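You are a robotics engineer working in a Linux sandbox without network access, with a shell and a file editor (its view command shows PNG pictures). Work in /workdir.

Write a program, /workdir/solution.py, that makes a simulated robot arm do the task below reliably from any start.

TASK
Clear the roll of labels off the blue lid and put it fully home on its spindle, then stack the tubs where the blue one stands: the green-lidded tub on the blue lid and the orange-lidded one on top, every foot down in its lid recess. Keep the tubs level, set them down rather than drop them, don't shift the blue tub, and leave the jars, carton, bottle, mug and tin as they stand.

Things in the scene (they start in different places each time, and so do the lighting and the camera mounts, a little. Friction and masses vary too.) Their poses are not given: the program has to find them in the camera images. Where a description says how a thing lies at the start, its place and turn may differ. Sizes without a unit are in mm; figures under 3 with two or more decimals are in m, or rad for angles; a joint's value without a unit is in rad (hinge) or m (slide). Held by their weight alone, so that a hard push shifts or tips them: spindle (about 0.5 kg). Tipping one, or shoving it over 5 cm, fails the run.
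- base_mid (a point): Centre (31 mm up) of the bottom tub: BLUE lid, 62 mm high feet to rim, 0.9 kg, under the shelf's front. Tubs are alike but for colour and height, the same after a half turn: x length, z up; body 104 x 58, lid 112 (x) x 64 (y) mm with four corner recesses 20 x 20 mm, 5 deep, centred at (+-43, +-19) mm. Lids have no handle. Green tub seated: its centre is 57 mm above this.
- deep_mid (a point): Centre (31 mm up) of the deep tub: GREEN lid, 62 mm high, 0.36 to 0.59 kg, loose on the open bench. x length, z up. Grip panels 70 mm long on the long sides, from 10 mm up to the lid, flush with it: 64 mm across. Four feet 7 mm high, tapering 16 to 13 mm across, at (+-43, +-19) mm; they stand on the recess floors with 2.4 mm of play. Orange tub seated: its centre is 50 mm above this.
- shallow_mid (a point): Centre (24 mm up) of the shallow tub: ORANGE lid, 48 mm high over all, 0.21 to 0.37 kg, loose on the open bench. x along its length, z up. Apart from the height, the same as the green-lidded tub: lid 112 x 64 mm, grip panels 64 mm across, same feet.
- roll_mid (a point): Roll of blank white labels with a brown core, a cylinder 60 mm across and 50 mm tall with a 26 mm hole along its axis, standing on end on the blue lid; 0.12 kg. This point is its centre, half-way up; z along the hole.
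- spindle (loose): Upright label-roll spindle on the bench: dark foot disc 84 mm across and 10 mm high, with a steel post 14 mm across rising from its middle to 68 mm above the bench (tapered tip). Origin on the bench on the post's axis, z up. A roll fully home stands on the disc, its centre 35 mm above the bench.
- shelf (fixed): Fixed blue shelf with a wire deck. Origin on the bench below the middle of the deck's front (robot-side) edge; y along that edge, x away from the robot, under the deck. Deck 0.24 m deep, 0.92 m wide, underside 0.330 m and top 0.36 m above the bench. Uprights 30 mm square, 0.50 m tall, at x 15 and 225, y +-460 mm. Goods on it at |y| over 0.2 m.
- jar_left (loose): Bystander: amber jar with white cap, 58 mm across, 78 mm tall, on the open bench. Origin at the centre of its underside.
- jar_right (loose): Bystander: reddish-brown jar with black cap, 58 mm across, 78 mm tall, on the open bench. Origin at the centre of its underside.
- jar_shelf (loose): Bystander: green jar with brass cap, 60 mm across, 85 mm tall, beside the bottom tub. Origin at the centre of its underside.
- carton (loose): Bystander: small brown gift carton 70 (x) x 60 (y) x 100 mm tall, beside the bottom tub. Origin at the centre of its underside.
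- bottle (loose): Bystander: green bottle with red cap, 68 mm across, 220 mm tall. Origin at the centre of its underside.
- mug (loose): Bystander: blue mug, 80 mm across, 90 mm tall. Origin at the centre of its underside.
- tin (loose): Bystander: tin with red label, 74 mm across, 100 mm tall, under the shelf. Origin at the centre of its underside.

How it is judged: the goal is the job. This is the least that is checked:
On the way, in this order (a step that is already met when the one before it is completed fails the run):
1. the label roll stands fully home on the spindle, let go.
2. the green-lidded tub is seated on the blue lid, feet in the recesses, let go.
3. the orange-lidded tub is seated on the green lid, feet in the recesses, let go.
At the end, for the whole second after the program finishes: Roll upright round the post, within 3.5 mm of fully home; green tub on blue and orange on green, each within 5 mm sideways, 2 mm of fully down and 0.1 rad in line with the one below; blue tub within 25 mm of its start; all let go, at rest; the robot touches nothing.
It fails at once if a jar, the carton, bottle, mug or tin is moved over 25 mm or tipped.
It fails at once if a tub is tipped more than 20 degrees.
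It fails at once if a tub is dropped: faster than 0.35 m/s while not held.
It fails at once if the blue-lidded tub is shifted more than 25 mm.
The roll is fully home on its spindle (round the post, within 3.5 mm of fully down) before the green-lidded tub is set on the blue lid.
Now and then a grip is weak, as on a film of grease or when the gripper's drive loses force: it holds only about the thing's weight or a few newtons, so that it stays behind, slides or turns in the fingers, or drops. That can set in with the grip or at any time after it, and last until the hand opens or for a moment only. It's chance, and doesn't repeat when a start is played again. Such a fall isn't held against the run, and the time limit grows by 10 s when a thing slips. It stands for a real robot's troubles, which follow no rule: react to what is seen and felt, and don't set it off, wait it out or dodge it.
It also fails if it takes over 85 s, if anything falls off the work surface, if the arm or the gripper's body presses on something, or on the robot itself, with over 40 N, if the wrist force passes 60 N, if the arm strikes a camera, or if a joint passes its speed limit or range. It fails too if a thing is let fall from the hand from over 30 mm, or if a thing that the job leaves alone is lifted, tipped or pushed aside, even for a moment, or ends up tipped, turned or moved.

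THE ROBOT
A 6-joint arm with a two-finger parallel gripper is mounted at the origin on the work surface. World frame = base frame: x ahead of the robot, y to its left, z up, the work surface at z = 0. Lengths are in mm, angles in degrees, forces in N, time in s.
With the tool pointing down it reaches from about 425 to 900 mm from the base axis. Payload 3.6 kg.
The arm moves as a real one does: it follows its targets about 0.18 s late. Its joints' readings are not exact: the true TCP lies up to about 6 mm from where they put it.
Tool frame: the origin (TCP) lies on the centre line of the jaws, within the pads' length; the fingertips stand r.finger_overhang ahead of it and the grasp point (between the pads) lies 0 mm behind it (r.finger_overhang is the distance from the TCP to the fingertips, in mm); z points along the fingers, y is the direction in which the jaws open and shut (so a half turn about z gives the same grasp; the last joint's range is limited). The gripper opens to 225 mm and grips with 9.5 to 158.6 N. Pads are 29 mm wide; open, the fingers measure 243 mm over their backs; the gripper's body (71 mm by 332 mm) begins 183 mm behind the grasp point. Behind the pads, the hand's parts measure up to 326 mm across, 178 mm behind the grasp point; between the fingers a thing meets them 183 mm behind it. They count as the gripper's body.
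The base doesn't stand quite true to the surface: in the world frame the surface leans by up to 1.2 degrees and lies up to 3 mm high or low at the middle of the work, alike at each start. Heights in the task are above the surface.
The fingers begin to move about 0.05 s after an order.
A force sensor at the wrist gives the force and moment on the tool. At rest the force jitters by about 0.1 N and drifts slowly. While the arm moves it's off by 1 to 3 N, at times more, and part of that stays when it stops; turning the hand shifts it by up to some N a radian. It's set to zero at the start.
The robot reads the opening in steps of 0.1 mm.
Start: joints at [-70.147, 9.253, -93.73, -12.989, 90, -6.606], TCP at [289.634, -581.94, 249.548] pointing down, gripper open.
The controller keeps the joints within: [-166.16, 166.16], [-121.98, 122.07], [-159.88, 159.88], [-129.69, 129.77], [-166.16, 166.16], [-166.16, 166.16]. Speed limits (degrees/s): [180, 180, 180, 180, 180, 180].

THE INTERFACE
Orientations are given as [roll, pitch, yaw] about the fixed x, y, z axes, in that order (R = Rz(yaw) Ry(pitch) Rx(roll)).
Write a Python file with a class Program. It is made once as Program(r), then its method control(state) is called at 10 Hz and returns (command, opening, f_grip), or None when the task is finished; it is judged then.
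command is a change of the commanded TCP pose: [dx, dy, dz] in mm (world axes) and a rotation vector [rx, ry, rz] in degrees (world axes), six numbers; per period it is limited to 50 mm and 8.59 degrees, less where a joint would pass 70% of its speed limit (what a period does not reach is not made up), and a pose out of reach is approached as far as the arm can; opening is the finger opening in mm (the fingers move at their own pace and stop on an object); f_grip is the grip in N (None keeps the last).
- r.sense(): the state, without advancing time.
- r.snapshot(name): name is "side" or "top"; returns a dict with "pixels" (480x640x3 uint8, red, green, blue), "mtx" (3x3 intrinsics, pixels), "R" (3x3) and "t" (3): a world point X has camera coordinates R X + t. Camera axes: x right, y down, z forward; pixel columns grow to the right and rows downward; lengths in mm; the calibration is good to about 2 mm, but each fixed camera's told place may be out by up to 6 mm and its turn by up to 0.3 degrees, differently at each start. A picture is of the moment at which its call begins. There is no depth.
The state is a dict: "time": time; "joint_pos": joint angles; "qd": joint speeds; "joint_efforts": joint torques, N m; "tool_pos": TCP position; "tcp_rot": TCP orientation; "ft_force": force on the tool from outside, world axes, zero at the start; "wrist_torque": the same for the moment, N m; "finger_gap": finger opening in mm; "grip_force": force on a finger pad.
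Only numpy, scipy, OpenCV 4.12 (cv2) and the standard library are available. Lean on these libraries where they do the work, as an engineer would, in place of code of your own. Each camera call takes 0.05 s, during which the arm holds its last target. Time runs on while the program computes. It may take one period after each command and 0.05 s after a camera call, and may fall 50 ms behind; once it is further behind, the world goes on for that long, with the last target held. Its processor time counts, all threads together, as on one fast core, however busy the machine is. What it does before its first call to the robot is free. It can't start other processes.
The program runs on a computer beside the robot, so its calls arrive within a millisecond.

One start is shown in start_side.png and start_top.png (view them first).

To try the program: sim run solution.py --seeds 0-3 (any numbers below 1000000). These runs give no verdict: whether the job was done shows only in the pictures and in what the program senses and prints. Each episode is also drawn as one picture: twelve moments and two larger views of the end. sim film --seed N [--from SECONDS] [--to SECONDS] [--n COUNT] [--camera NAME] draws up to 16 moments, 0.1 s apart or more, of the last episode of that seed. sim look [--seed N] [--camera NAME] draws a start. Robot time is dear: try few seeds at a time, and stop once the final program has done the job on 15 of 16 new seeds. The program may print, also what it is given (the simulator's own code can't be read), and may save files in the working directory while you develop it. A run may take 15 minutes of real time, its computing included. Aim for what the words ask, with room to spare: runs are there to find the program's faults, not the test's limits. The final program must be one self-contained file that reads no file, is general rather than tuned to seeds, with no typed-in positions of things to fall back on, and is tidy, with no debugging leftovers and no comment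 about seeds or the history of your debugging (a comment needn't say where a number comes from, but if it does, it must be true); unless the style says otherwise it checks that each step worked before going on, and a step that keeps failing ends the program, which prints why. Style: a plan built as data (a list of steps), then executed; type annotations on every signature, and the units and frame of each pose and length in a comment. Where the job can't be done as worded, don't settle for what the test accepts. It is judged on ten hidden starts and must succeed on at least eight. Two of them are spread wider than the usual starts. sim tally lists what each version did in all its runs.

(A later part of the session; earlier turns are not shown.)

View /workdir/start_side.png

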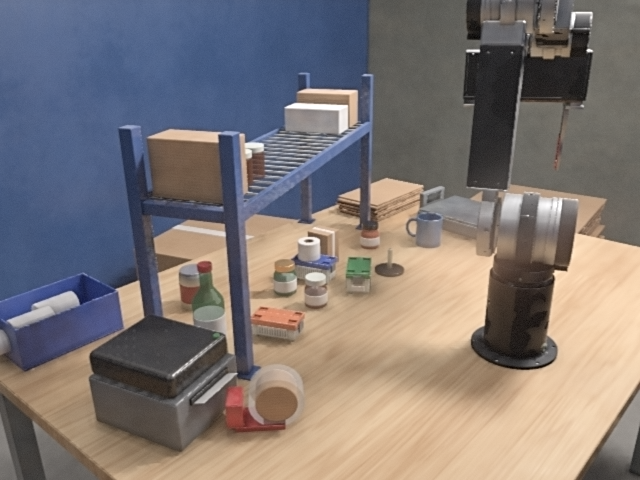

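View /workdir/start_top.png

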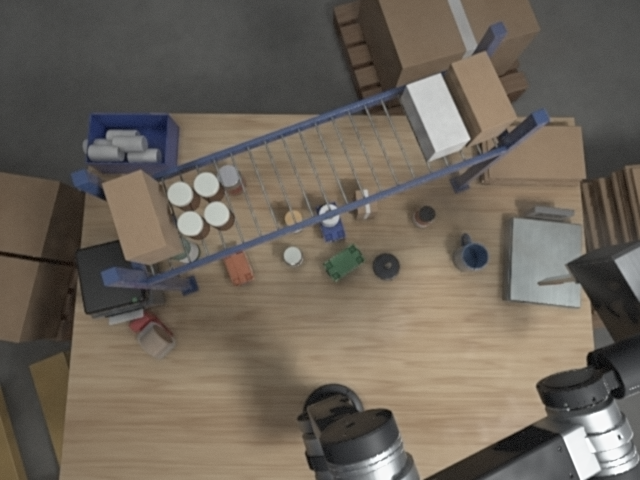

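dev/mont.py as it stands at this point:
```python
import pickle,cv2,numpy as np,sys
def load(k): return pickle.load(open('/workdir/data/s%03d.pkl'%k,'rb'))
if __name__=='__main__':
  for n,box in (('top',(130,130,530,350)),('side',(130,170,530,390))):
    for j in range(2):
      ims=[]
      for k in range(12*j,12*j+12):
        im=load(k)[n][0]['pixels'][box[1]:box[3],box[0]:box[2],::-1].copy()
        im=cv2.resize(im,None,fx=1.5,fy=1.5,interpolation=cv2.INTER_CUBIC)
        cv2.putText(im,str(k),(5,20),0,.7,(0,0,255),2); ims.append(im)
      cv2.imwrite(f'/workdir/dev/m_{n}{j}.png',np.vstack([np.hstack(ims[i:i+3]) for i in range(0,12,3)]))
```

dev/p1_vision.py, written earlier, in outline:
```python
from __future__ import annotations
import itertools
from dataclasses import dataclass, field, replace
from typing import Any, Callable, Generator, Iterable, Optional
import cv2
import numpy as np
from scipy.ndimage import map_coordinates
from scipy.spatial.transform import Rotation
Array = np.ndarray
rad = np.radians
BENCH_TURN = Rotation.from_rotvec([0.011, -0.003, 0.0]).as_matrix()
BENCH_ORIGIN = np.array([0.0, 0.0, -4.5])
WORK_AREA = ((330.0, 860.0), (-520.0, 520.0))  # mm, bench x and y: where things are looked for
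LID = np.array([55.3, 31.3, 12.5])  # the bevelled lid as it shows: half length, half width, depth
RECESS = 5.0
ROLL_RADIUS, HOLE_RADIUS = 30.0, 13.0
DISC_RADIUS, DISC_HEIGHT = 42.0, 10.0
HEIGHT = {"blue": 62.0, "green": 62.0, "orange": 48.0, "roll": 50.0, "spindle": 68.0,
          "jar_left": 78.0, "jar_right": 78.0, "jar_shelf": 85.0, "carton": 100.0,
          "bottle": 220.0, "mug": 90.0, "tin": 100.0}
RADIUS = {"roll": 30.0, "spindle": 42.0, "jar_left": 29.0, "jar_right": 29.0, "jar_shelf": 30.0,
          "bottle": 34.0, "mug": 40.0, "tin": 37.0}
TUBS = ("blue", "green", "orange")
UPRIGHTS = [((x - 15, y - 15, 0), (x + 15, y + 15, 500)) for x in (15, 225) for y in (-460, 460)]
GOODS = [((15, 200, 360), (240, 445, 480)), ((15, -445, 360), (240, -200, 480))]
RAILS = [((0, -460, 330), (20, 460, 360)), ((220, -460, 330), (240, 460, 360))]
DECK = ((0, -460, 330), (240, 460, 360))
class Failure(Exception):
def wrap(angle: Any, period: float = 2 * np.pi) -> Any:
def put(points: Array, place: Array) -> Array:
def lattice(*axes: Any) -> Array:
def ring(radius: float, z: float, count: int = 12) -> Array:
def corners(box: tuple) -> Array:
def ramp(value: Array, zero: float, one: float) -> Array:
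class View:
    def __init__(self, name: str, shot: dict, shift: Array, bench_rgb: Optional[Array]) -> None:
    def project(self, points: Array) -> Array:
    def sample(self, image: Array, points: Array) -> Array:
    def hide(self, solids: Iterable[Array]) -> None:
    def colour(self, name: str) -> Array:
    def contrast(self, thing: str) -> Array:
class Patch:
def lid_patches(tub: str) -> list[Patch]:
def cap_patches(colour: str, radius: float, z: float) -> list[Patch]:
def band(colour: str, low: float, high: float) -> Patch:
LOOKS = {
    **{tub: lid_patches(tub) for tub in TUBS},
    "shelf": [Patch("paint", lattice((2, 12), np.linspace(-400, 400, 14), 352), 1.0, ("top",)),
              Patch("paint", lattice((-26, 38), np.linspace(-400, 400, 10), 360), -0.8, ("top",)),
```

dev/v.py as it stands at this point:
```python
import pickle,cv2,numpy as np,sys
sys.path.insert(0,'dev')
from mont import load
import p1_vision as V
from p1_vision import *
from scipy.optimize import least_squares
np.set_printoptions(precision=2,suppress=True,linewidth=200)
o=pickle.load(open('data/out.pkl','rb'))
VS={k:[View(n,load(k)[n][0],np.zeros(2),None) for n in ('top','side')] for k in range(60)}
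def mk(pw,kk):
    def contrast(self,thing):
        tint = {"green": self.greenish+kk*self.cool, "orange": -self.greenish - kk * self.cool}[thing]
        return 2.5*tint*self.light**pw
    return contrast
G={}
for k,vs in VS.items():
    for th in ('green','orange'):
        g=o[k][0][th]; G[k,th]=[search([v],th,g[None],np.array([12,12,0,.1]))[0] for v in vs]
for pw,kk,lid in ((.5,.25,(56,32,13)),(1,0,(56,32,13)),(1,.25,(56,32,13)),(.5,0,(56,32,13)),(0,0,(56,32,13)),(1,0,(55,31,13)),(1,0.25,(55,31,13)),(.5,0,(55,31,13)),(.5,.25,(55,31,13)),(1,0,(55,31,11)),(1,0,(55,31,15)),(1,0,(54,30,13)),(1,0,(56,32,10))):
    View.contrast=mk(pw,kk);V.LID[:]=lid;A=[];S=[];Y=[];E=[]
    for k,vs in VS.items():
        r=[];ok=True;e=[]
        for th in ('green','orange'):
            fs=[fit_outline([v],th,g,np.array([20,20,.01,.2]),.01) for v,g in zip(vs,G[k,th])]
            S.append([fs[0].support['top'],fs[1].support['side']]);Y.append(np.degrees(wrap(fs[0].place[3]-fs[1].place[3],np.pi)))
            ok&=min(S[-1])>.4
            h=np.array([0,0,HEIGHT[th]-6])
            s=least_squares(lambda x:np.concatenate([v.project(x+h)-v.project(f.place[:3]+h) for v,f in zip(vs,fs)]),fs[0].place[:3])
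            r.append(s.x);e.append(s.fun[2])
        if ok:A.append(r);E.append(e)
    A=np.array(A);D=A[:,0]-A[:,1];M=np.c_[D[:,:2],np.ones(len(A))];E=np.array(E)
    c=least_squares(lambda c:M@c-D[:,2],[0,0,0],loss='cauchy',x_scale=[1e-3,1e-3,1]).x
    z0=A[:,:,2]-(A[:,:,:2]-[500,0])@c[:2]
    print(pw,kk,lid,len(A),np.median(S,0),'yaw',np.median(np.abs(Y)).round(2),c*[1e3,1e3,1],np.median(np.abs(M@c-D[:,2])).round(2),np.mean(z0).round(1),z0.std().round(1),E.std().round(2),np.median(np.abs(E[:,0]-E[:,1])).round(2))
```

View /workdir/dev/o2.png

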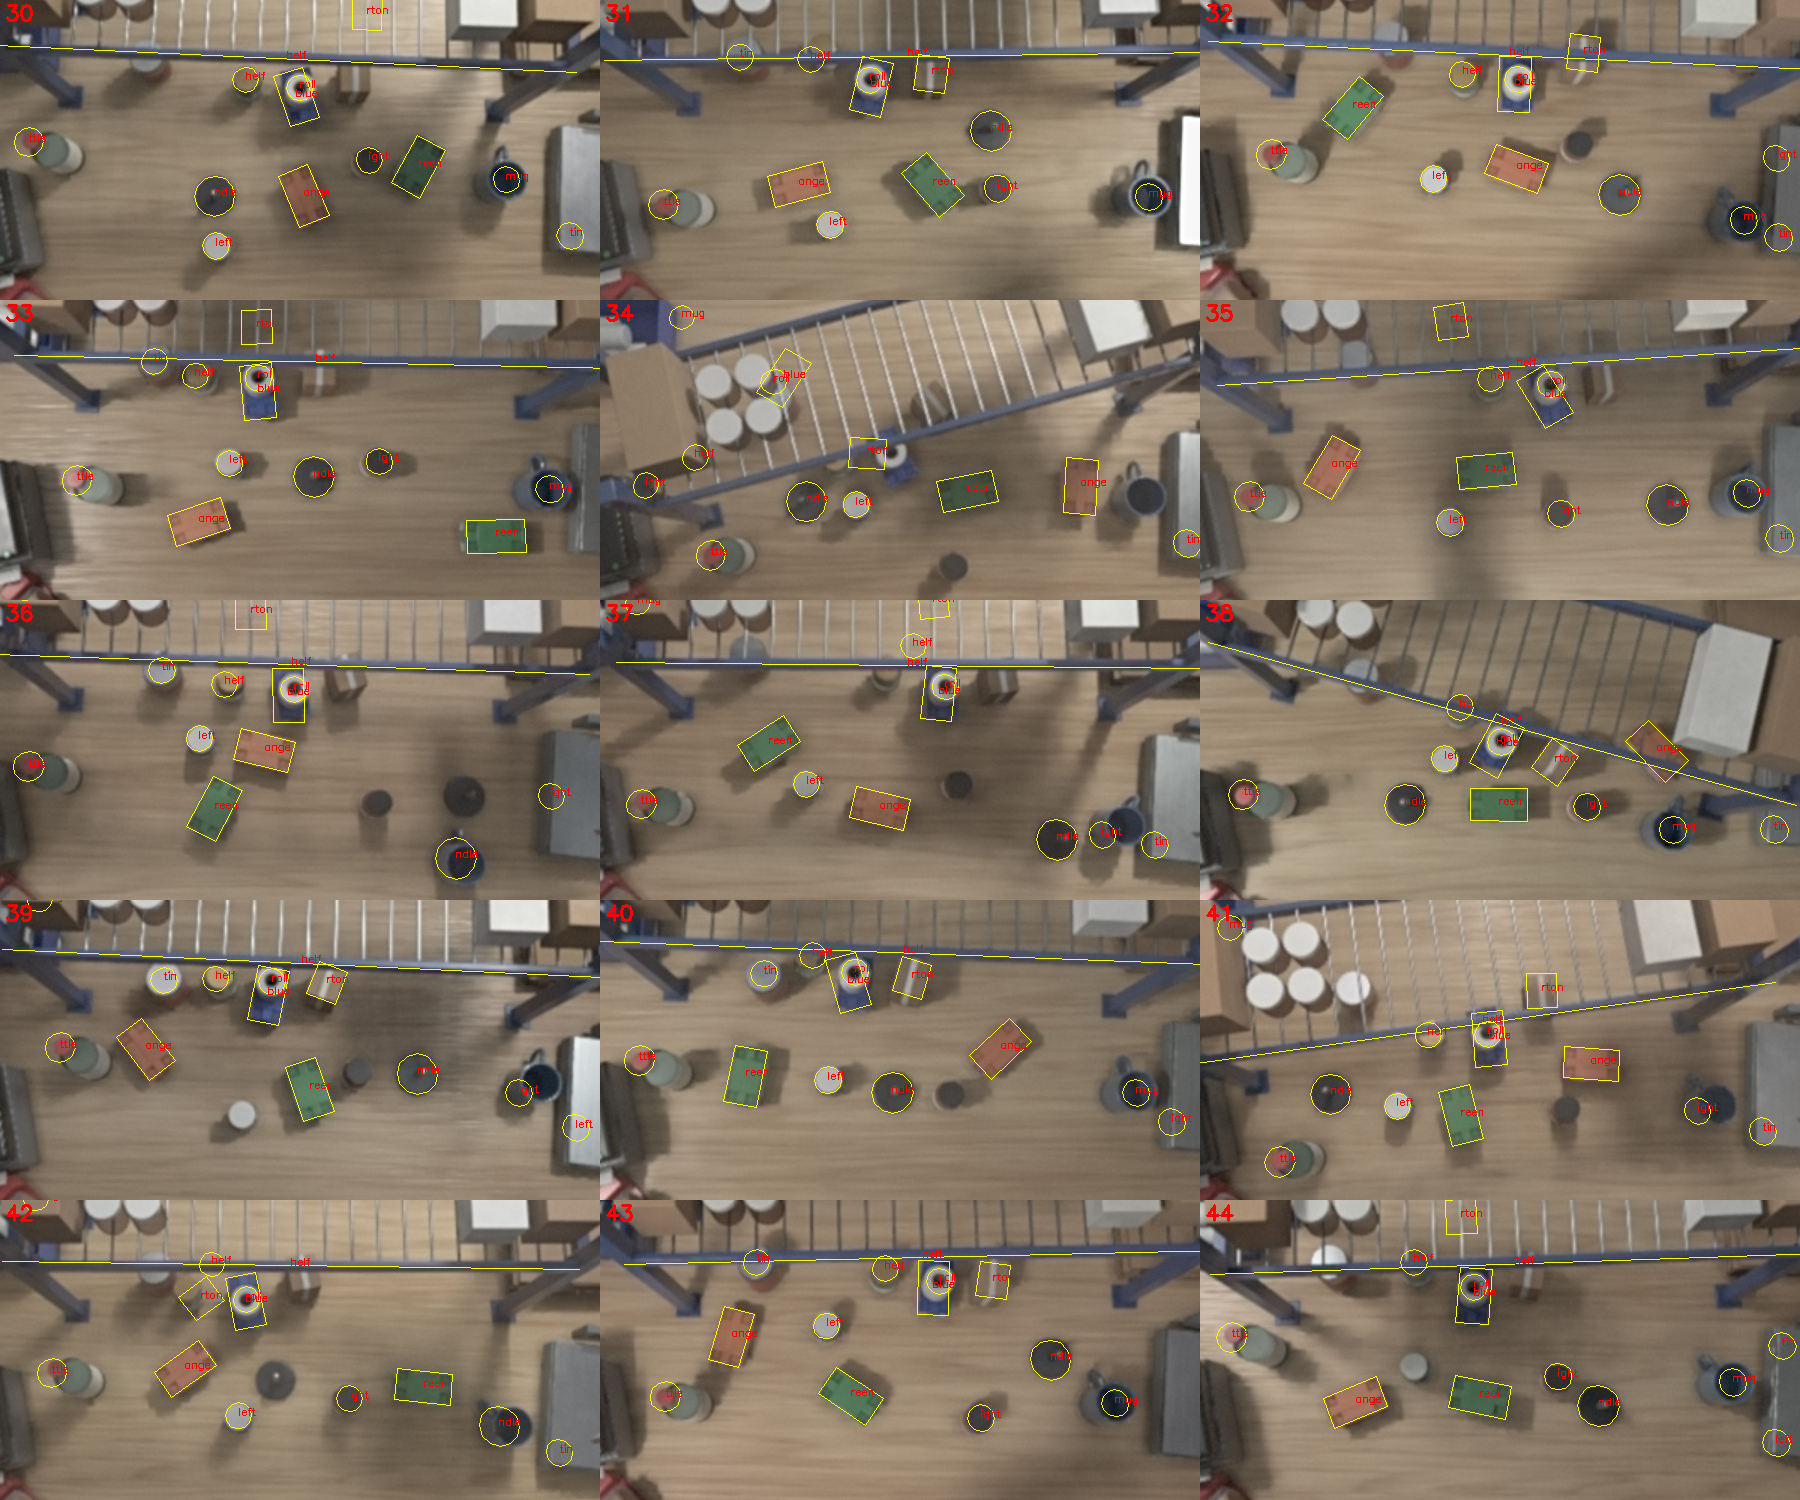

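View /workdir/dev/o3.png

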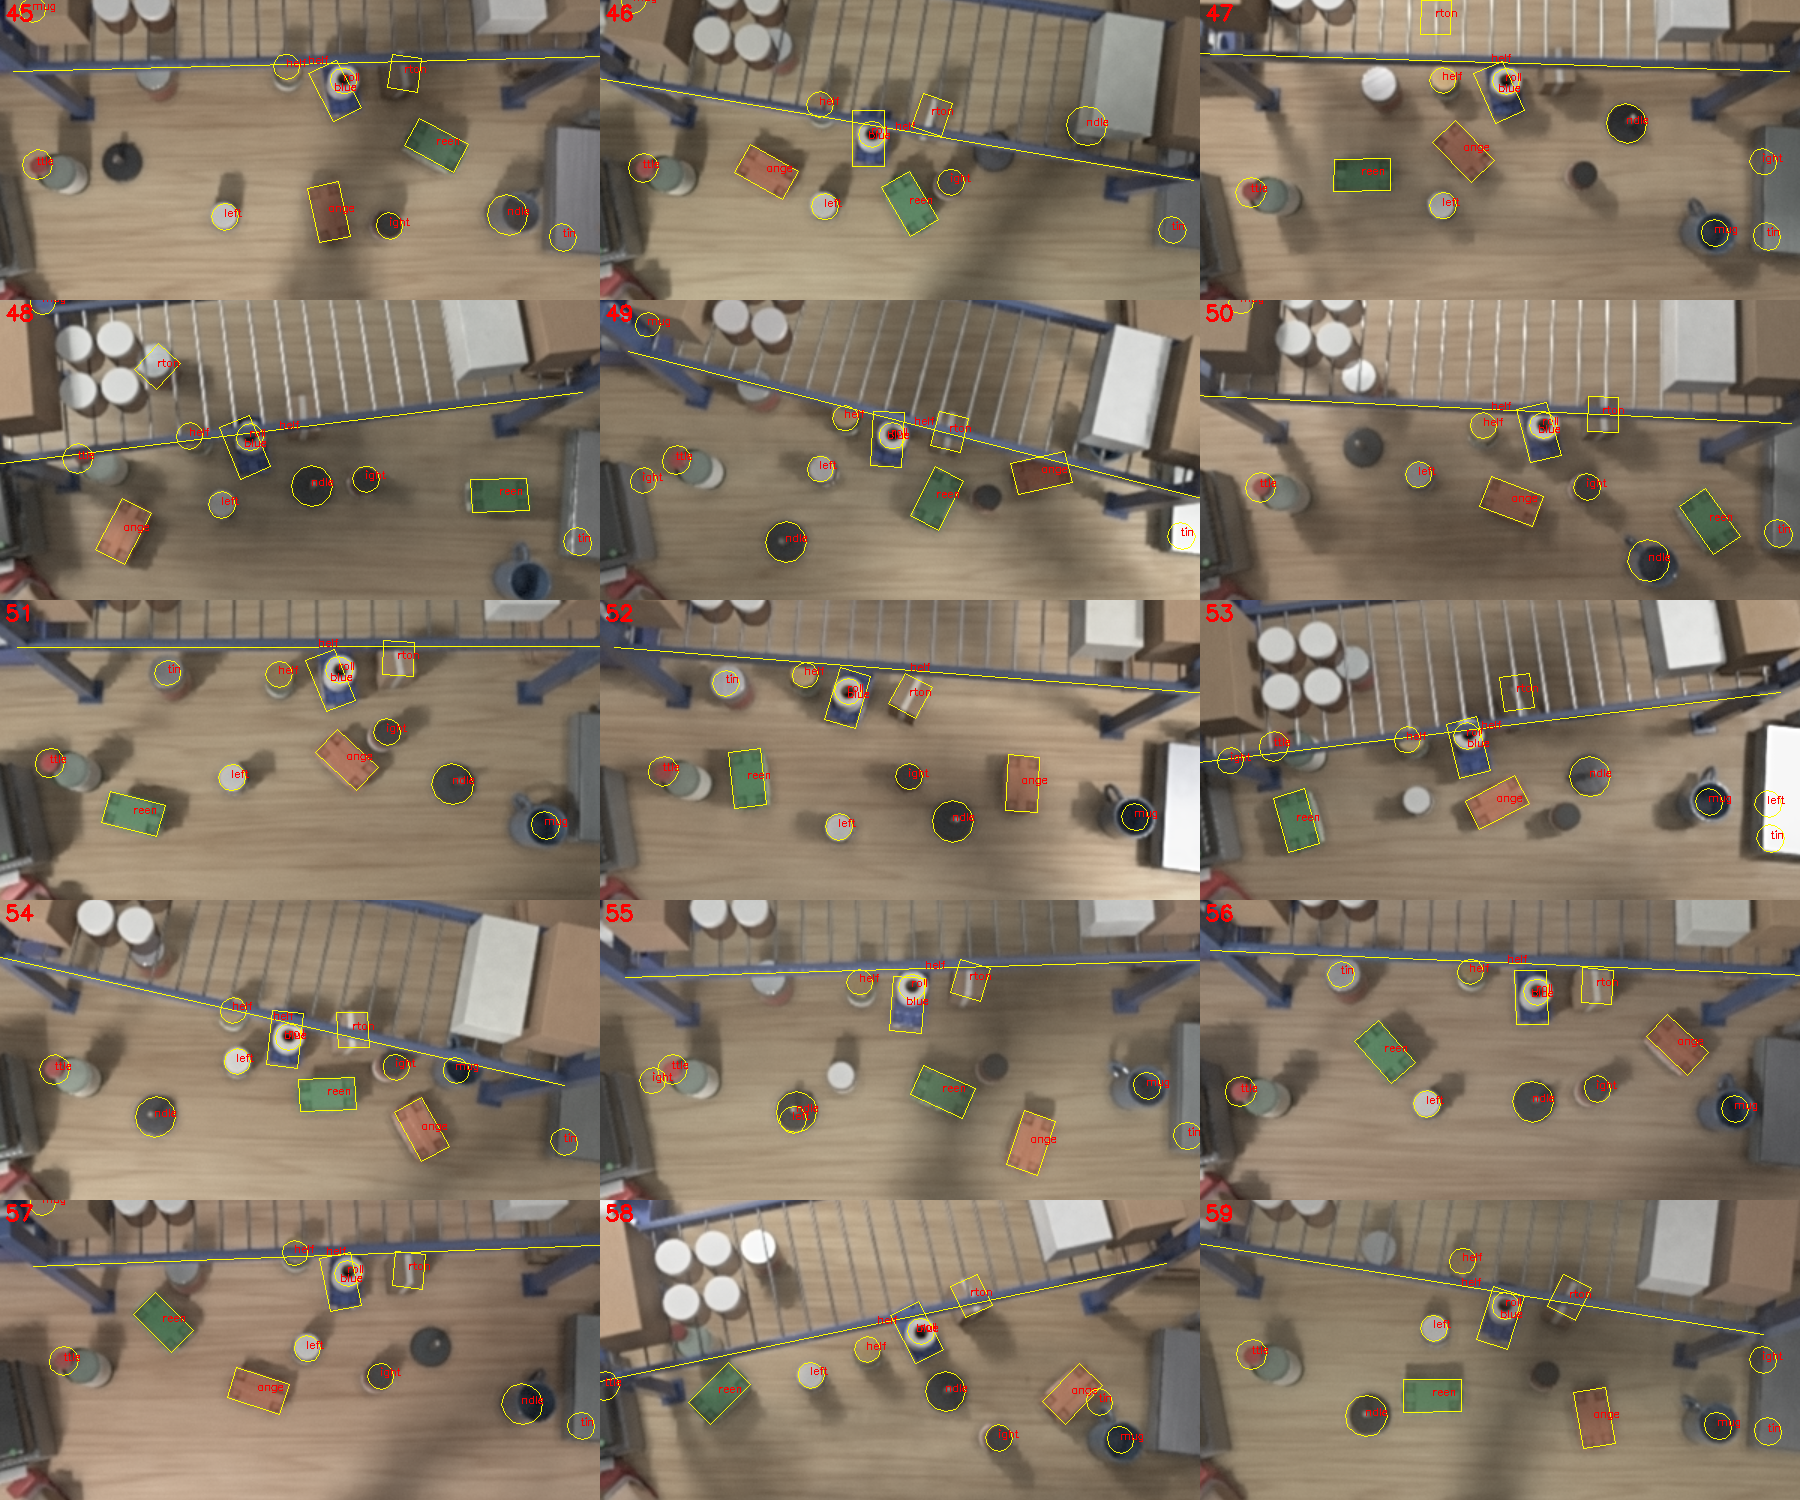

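```bash
cd /workdir; cat > dev/v.py <<'E'
import pickle,cv2,numpy as np,sys
sys.path.insert(0,'dev')
from mont import load
from p1_vision import *
np.set_printoptions(precision=2,suppress=True,linewidth=200)
o=pickle.load(open('data/out.pkl','rb'))
import io,contextlib
D={}
for k in range(60):
    vs=[View(n,load(k)[n][0],np.zeros(2),None) for n in ('top','side')]
    with contextlib.redirect_stdout(io.StringIO()): P,S=survey(vs)
    for th,p in P.items():
        if th in('mug','jar_left','jar_right','spindle','tin') and (abs(p[1])>470 or p[0]>780): continue
        if th=='carton' and S[th]<.55: continue
        for i,pa in enumerate(LOOKS[th]):
            for v in vs:
                if v.name in pa.cameras and pa.weight>0:
                    D.setdefault((th,i,pa.colour,v.name),[]).append([np.median(v.sample(im,put(pa.points,p))) for im in (v.greenish,v.cool,v.light)])
    for v in vs:
        g=lattice(np.arange(250,380,10),np.arange(-300,300,10),0)
        D.setdefault(('bench',v.name),[]).extend(np.array([v.sample(im,g) for im in (v.greenish,v.cool,v.light)]).T)
for k,v in D.items(): print(k,len(v),*np.percentile(v,[4,20,50,80,96],axis=0).T)
E
python3 dev/v.py
```

```text
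('shelf', 0, 'paint', 'top') 60 [-0.14 -0.12 -0.11 -0.09 -0.06] [0.36 0.46 0.52 0.58 0.63] [0.72 0.76 0.82 0.9  0.98]
('shelf', 2, 'paint', 'top') 60 [-0.14 -0.12 -0.1  -0.07 -0.04] [0.24 0.31 0.42 0.53 0.64] [0.57 0.63 0.7  0.74 0.82]
('shelf', 2, 'paint', 'side') 60 [-0.18 -0.16 -0.14 -0.12 -0.1 ] [0.38 0.55 0.66 0.76 0.81] [0.41 0.47 0.57 0.69 0.83]
('green', 0, 'green', 'top') 60 [0.19 0.22 0.26 0.29 0.33] [0.23 0.27 0.3  0.31 0.33] [0.63 0.74 0.83 0.92 1.  ]
('green', 0, 'green', 'side') 60 [0.11 0.2  0.25 0.3  0.33] [0.2  0.24 0.29 0.31 0.32] [0.66 0.73 0.86 0.95 1.08]
('orange', 0, 'orange', 'top') 60 [-0.14 -0.12 -0.1  -0.08 -0.07] [-0.37 -0.31 -0.26 -0.23 -0.18] [0.73 0.85 0.96 1.03 1.13]
('orange', 0, 'orange', 'side') 60 [-0.14 -0.11 -0.09 -0.07 -0.06] [-0.38 -0.32 -0.27 -0.19 -0.09] [0.75 0.88 0.99 1.08 1.19]
('roll', 0, 'white', 'top') 60 [-0.05 -0.04 -0.03 -0.02 -0.  ] [0.26 0.28 0.3  0.31 0.33] [1.23 1.36 1.51 1.69 1.79]
('roll', 0, 'white', 'side') 60 [-0.04 -0.03 -0.02 -0.01  0.  ] [0.2  0.22 0.24 0.26 0.28] [1.18 1.3  1.36 1.51 1.68]
('roll', 3, 'grey', 'side') 60 [-0.05 -0.04 -0.03 -0.01 -0.01] [0.09 0.15 0.22 0.24 0.27] [0.8  0.91 1.04 1.22 1.36]
('blue', 0, 'blue', 'top') 60 [-0.16 -0.13 -0.1  -0.07 -0.03] [0.29 0.36 0.41 0.52 0.67] [0.66 0.77 0.83 0.9  0.97]
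('blue', 0, 'blue', 'side') 60 [-0.2  -0.18 -0.15 -0.11 -0.08] [0.28 0.41 0.53 0.66 0.73] [0.68 0.75 0.81 0.88 0.93]
('bottle', 0, 'red', 'top') 60 [-0.31 -0.29 -0.24 -0.19 -0.11] [-0.46 -0.33 -0.25 -0.13  0.11] [0.72 0.8  0.9  0.98 1.35]
('bottle', 0, 'red', 'side') 60 [-0.37 -0.31 -0.26 -0.22 -0.15] [-0.49 -0.38 -0.28 -0.23 -0.05] [0.56 0.78 0.91 1.   1.11]
('bottle', 2, 'glass', 'side') 60 [0.06 0.1  0.14 0.2  0.21] [0.03 0.08 0.14 0.2  0.22] [0.46 0.52 0.58 0.67 0.76]
('mug', 0, 'blue', 'top') 39 [-0.11 -0.1  -0.08 -0.07 -0.05] [0.49 0.61 0.66 0.7  0.74] [0.39 0.42 0.5  0.55 0.65]
('mug', 0, 'blue', 'side') 39 [-0.11 -0.09 -0.08 -0.06 -0.05] [0.5  0.57 0.62 0.67 0.71] [0.45 0.51 0.7  0.77 0.86]
('mug', 2, 'blue', 'side') 39 [-0.08 -0.06 -0.05 -0.03 -0.01] [0.31 0.38 0.46 0.53 0.59] [0.54 0.65 0.8  0.88 0.93]
('jar_left', 0, 'white', 'top') 52 [-0.04 -0.03 -0.02 -0.01 -0.  ] [0.27 0.28 0.29 0.3  0.31] [1.26 1.44 1.52 1.64 1.74]
('jar_left', 0, 'white', 'side') 52 [-0.05 -0.03 -0.03 -0.02 -0.  ] [0.23 0.25 0.27 0.28 0.3 ] [1.27 1.33 1.39 1.5  1.64]
('jar_left', 2, 'grey', 'side') 52 [-0.04 -0.03 -0.02 -0.01 -0.  ] [0.02 0.1  0.16 0.2  0.22] [0.85 0.94 1.15 1.26 1.32]
('spindle', 0, 'grey', 'top') 60 [-0.06 -0.04 -0.03 -0.01 -0.01] [0.17 0.22 0.26 0.29 0.33] [0.45 0.52 0.58 0.69 0.8 ]
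('spindle', 0, 'grey', 'side') 60 [-0.06 -0.04 -0.03 -0.02 -0.01] [0.06 0.1  0.22 0.27 0.39] [0.39 0.46 0.56 0.78 1.03]
('jar_right', 0, 'dark', 'top') 44 [-0.05 -0.03 -0.02 -0.02 -0.  ] [0.15 0.17 0.2  0.24 0.38] [0.49 0.51 0.57 0.64 0.7 ]
('jar_right', 0, 'dark', 'side') 44 [-0.06 -0.04 -0.03 -0.01 -0.01] [0.08 0.11 0.17 0.24 0.4 ] [0.44 0.48 0.6  0.69 0.91]
('jar_right', 2, 'grey', 'side') 44 [-0.05 -0.04 -0.02 -0.01  0.08] [0.02 0.12 0.17 0.21 0.36] [0.59 0.83 1.02 1.24 1.28]
('jar_right', 3, 'orange', 'side') 44 [-0.15 -0.12 -0.1  -0.07 -0.02] [-0.44 -0.26 -0.18 -0.07  0.38] [0.5  0.6  0.77 0.88 0.93]
('jar_shelf', 0, 'brass', 'top') 60 [-0.09 -0.06  0.03  0.05  0.07] [-0.16 -0.11 -0.04  0.25  0.43] [0.76 0.82 0.95 1.12 1.51]
('jar_shelf', 0, 'brass', 'side') 60 [0.   0.02 0.03 0.05 0.08] [-0.3  -0.21 -0.17 -0.12 -0.04] [0.54 0.61 0.74 1.01 1.34]
('jar_shelf', 2, 'grey', 'side') 60 [-0.04 -0.03 -0.01  0.    0.12] [0.03 0.11 0.18 0.22 0.27] [0.62 0.86 0.99 1.23 1.33]
('jar_shelf', 3, 'glass', 'side') 60 [-0.07  0.05  0.07  0.09  0.13] [-0.24  0.18  0.23  0.26  0.28] [0.58 0.68 0.76 0.83 1.08]
('bench', 'top') 46800 [-0.01 -0.    0.01  0.01  0.02] [-0.09 -0.03  0.    0.03  0.05] [0.85 1.02 1.13 1.26 1.4 ]
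('bench', 'side') 46800 [-0.01 -0.    0.    0.01  0.01] [-0.07 -0.03 -0.    0.02  0.05] [0.88 1.04 1.14 1.24 1.36]
('carton', 0, 'grey', 'top') 25 [-0.04 -0.03 -0.02 -0.01  0.  ] [0.17 0.21 0.23 0.25 0.27] [1.09 1.17 1.35 1.56 1.76]
('carton', 0, 'grey', 'side') 25 [-0.04 -0.03 -0.02 -0.    0.01] [0.14 0.15 0.18 0.2  0.26] [1.09 1.16 1.27 1.39 1.46]
('carton', 2, 'grey', 'side') 25 [-0.03 -0.03 -0.02 -0.    0.01] [0.02 0.06 0.1  0.15 0.18] [0.86 0.92 1.04 1.17 1.29]
('tin', 0, 'grey', 'top') 19 [-0.08 -0.05 -0.04 -0.02 -0.01] [0.19 0.29 0.32 0.34 0.41] [0.84 0.9  1.11 1.31 1.64]
('tin', 0, 'grey', 'side') 19 [-0.07 -0.05 -0.04 -0.02 -0.  ] [0.17 0.25 0.28 0.29 0.33] [0.65 0.74 0.86 1.13 1.52]
('tin', 2, 'red', 'side') 19 [-0.31 -0.27 -0.22 -0.16 -0.01] [-0.57 -0.5  -0.38 -0.27 -0.1 ] [0.48 0.55 0.59 0.68 0.75]
```

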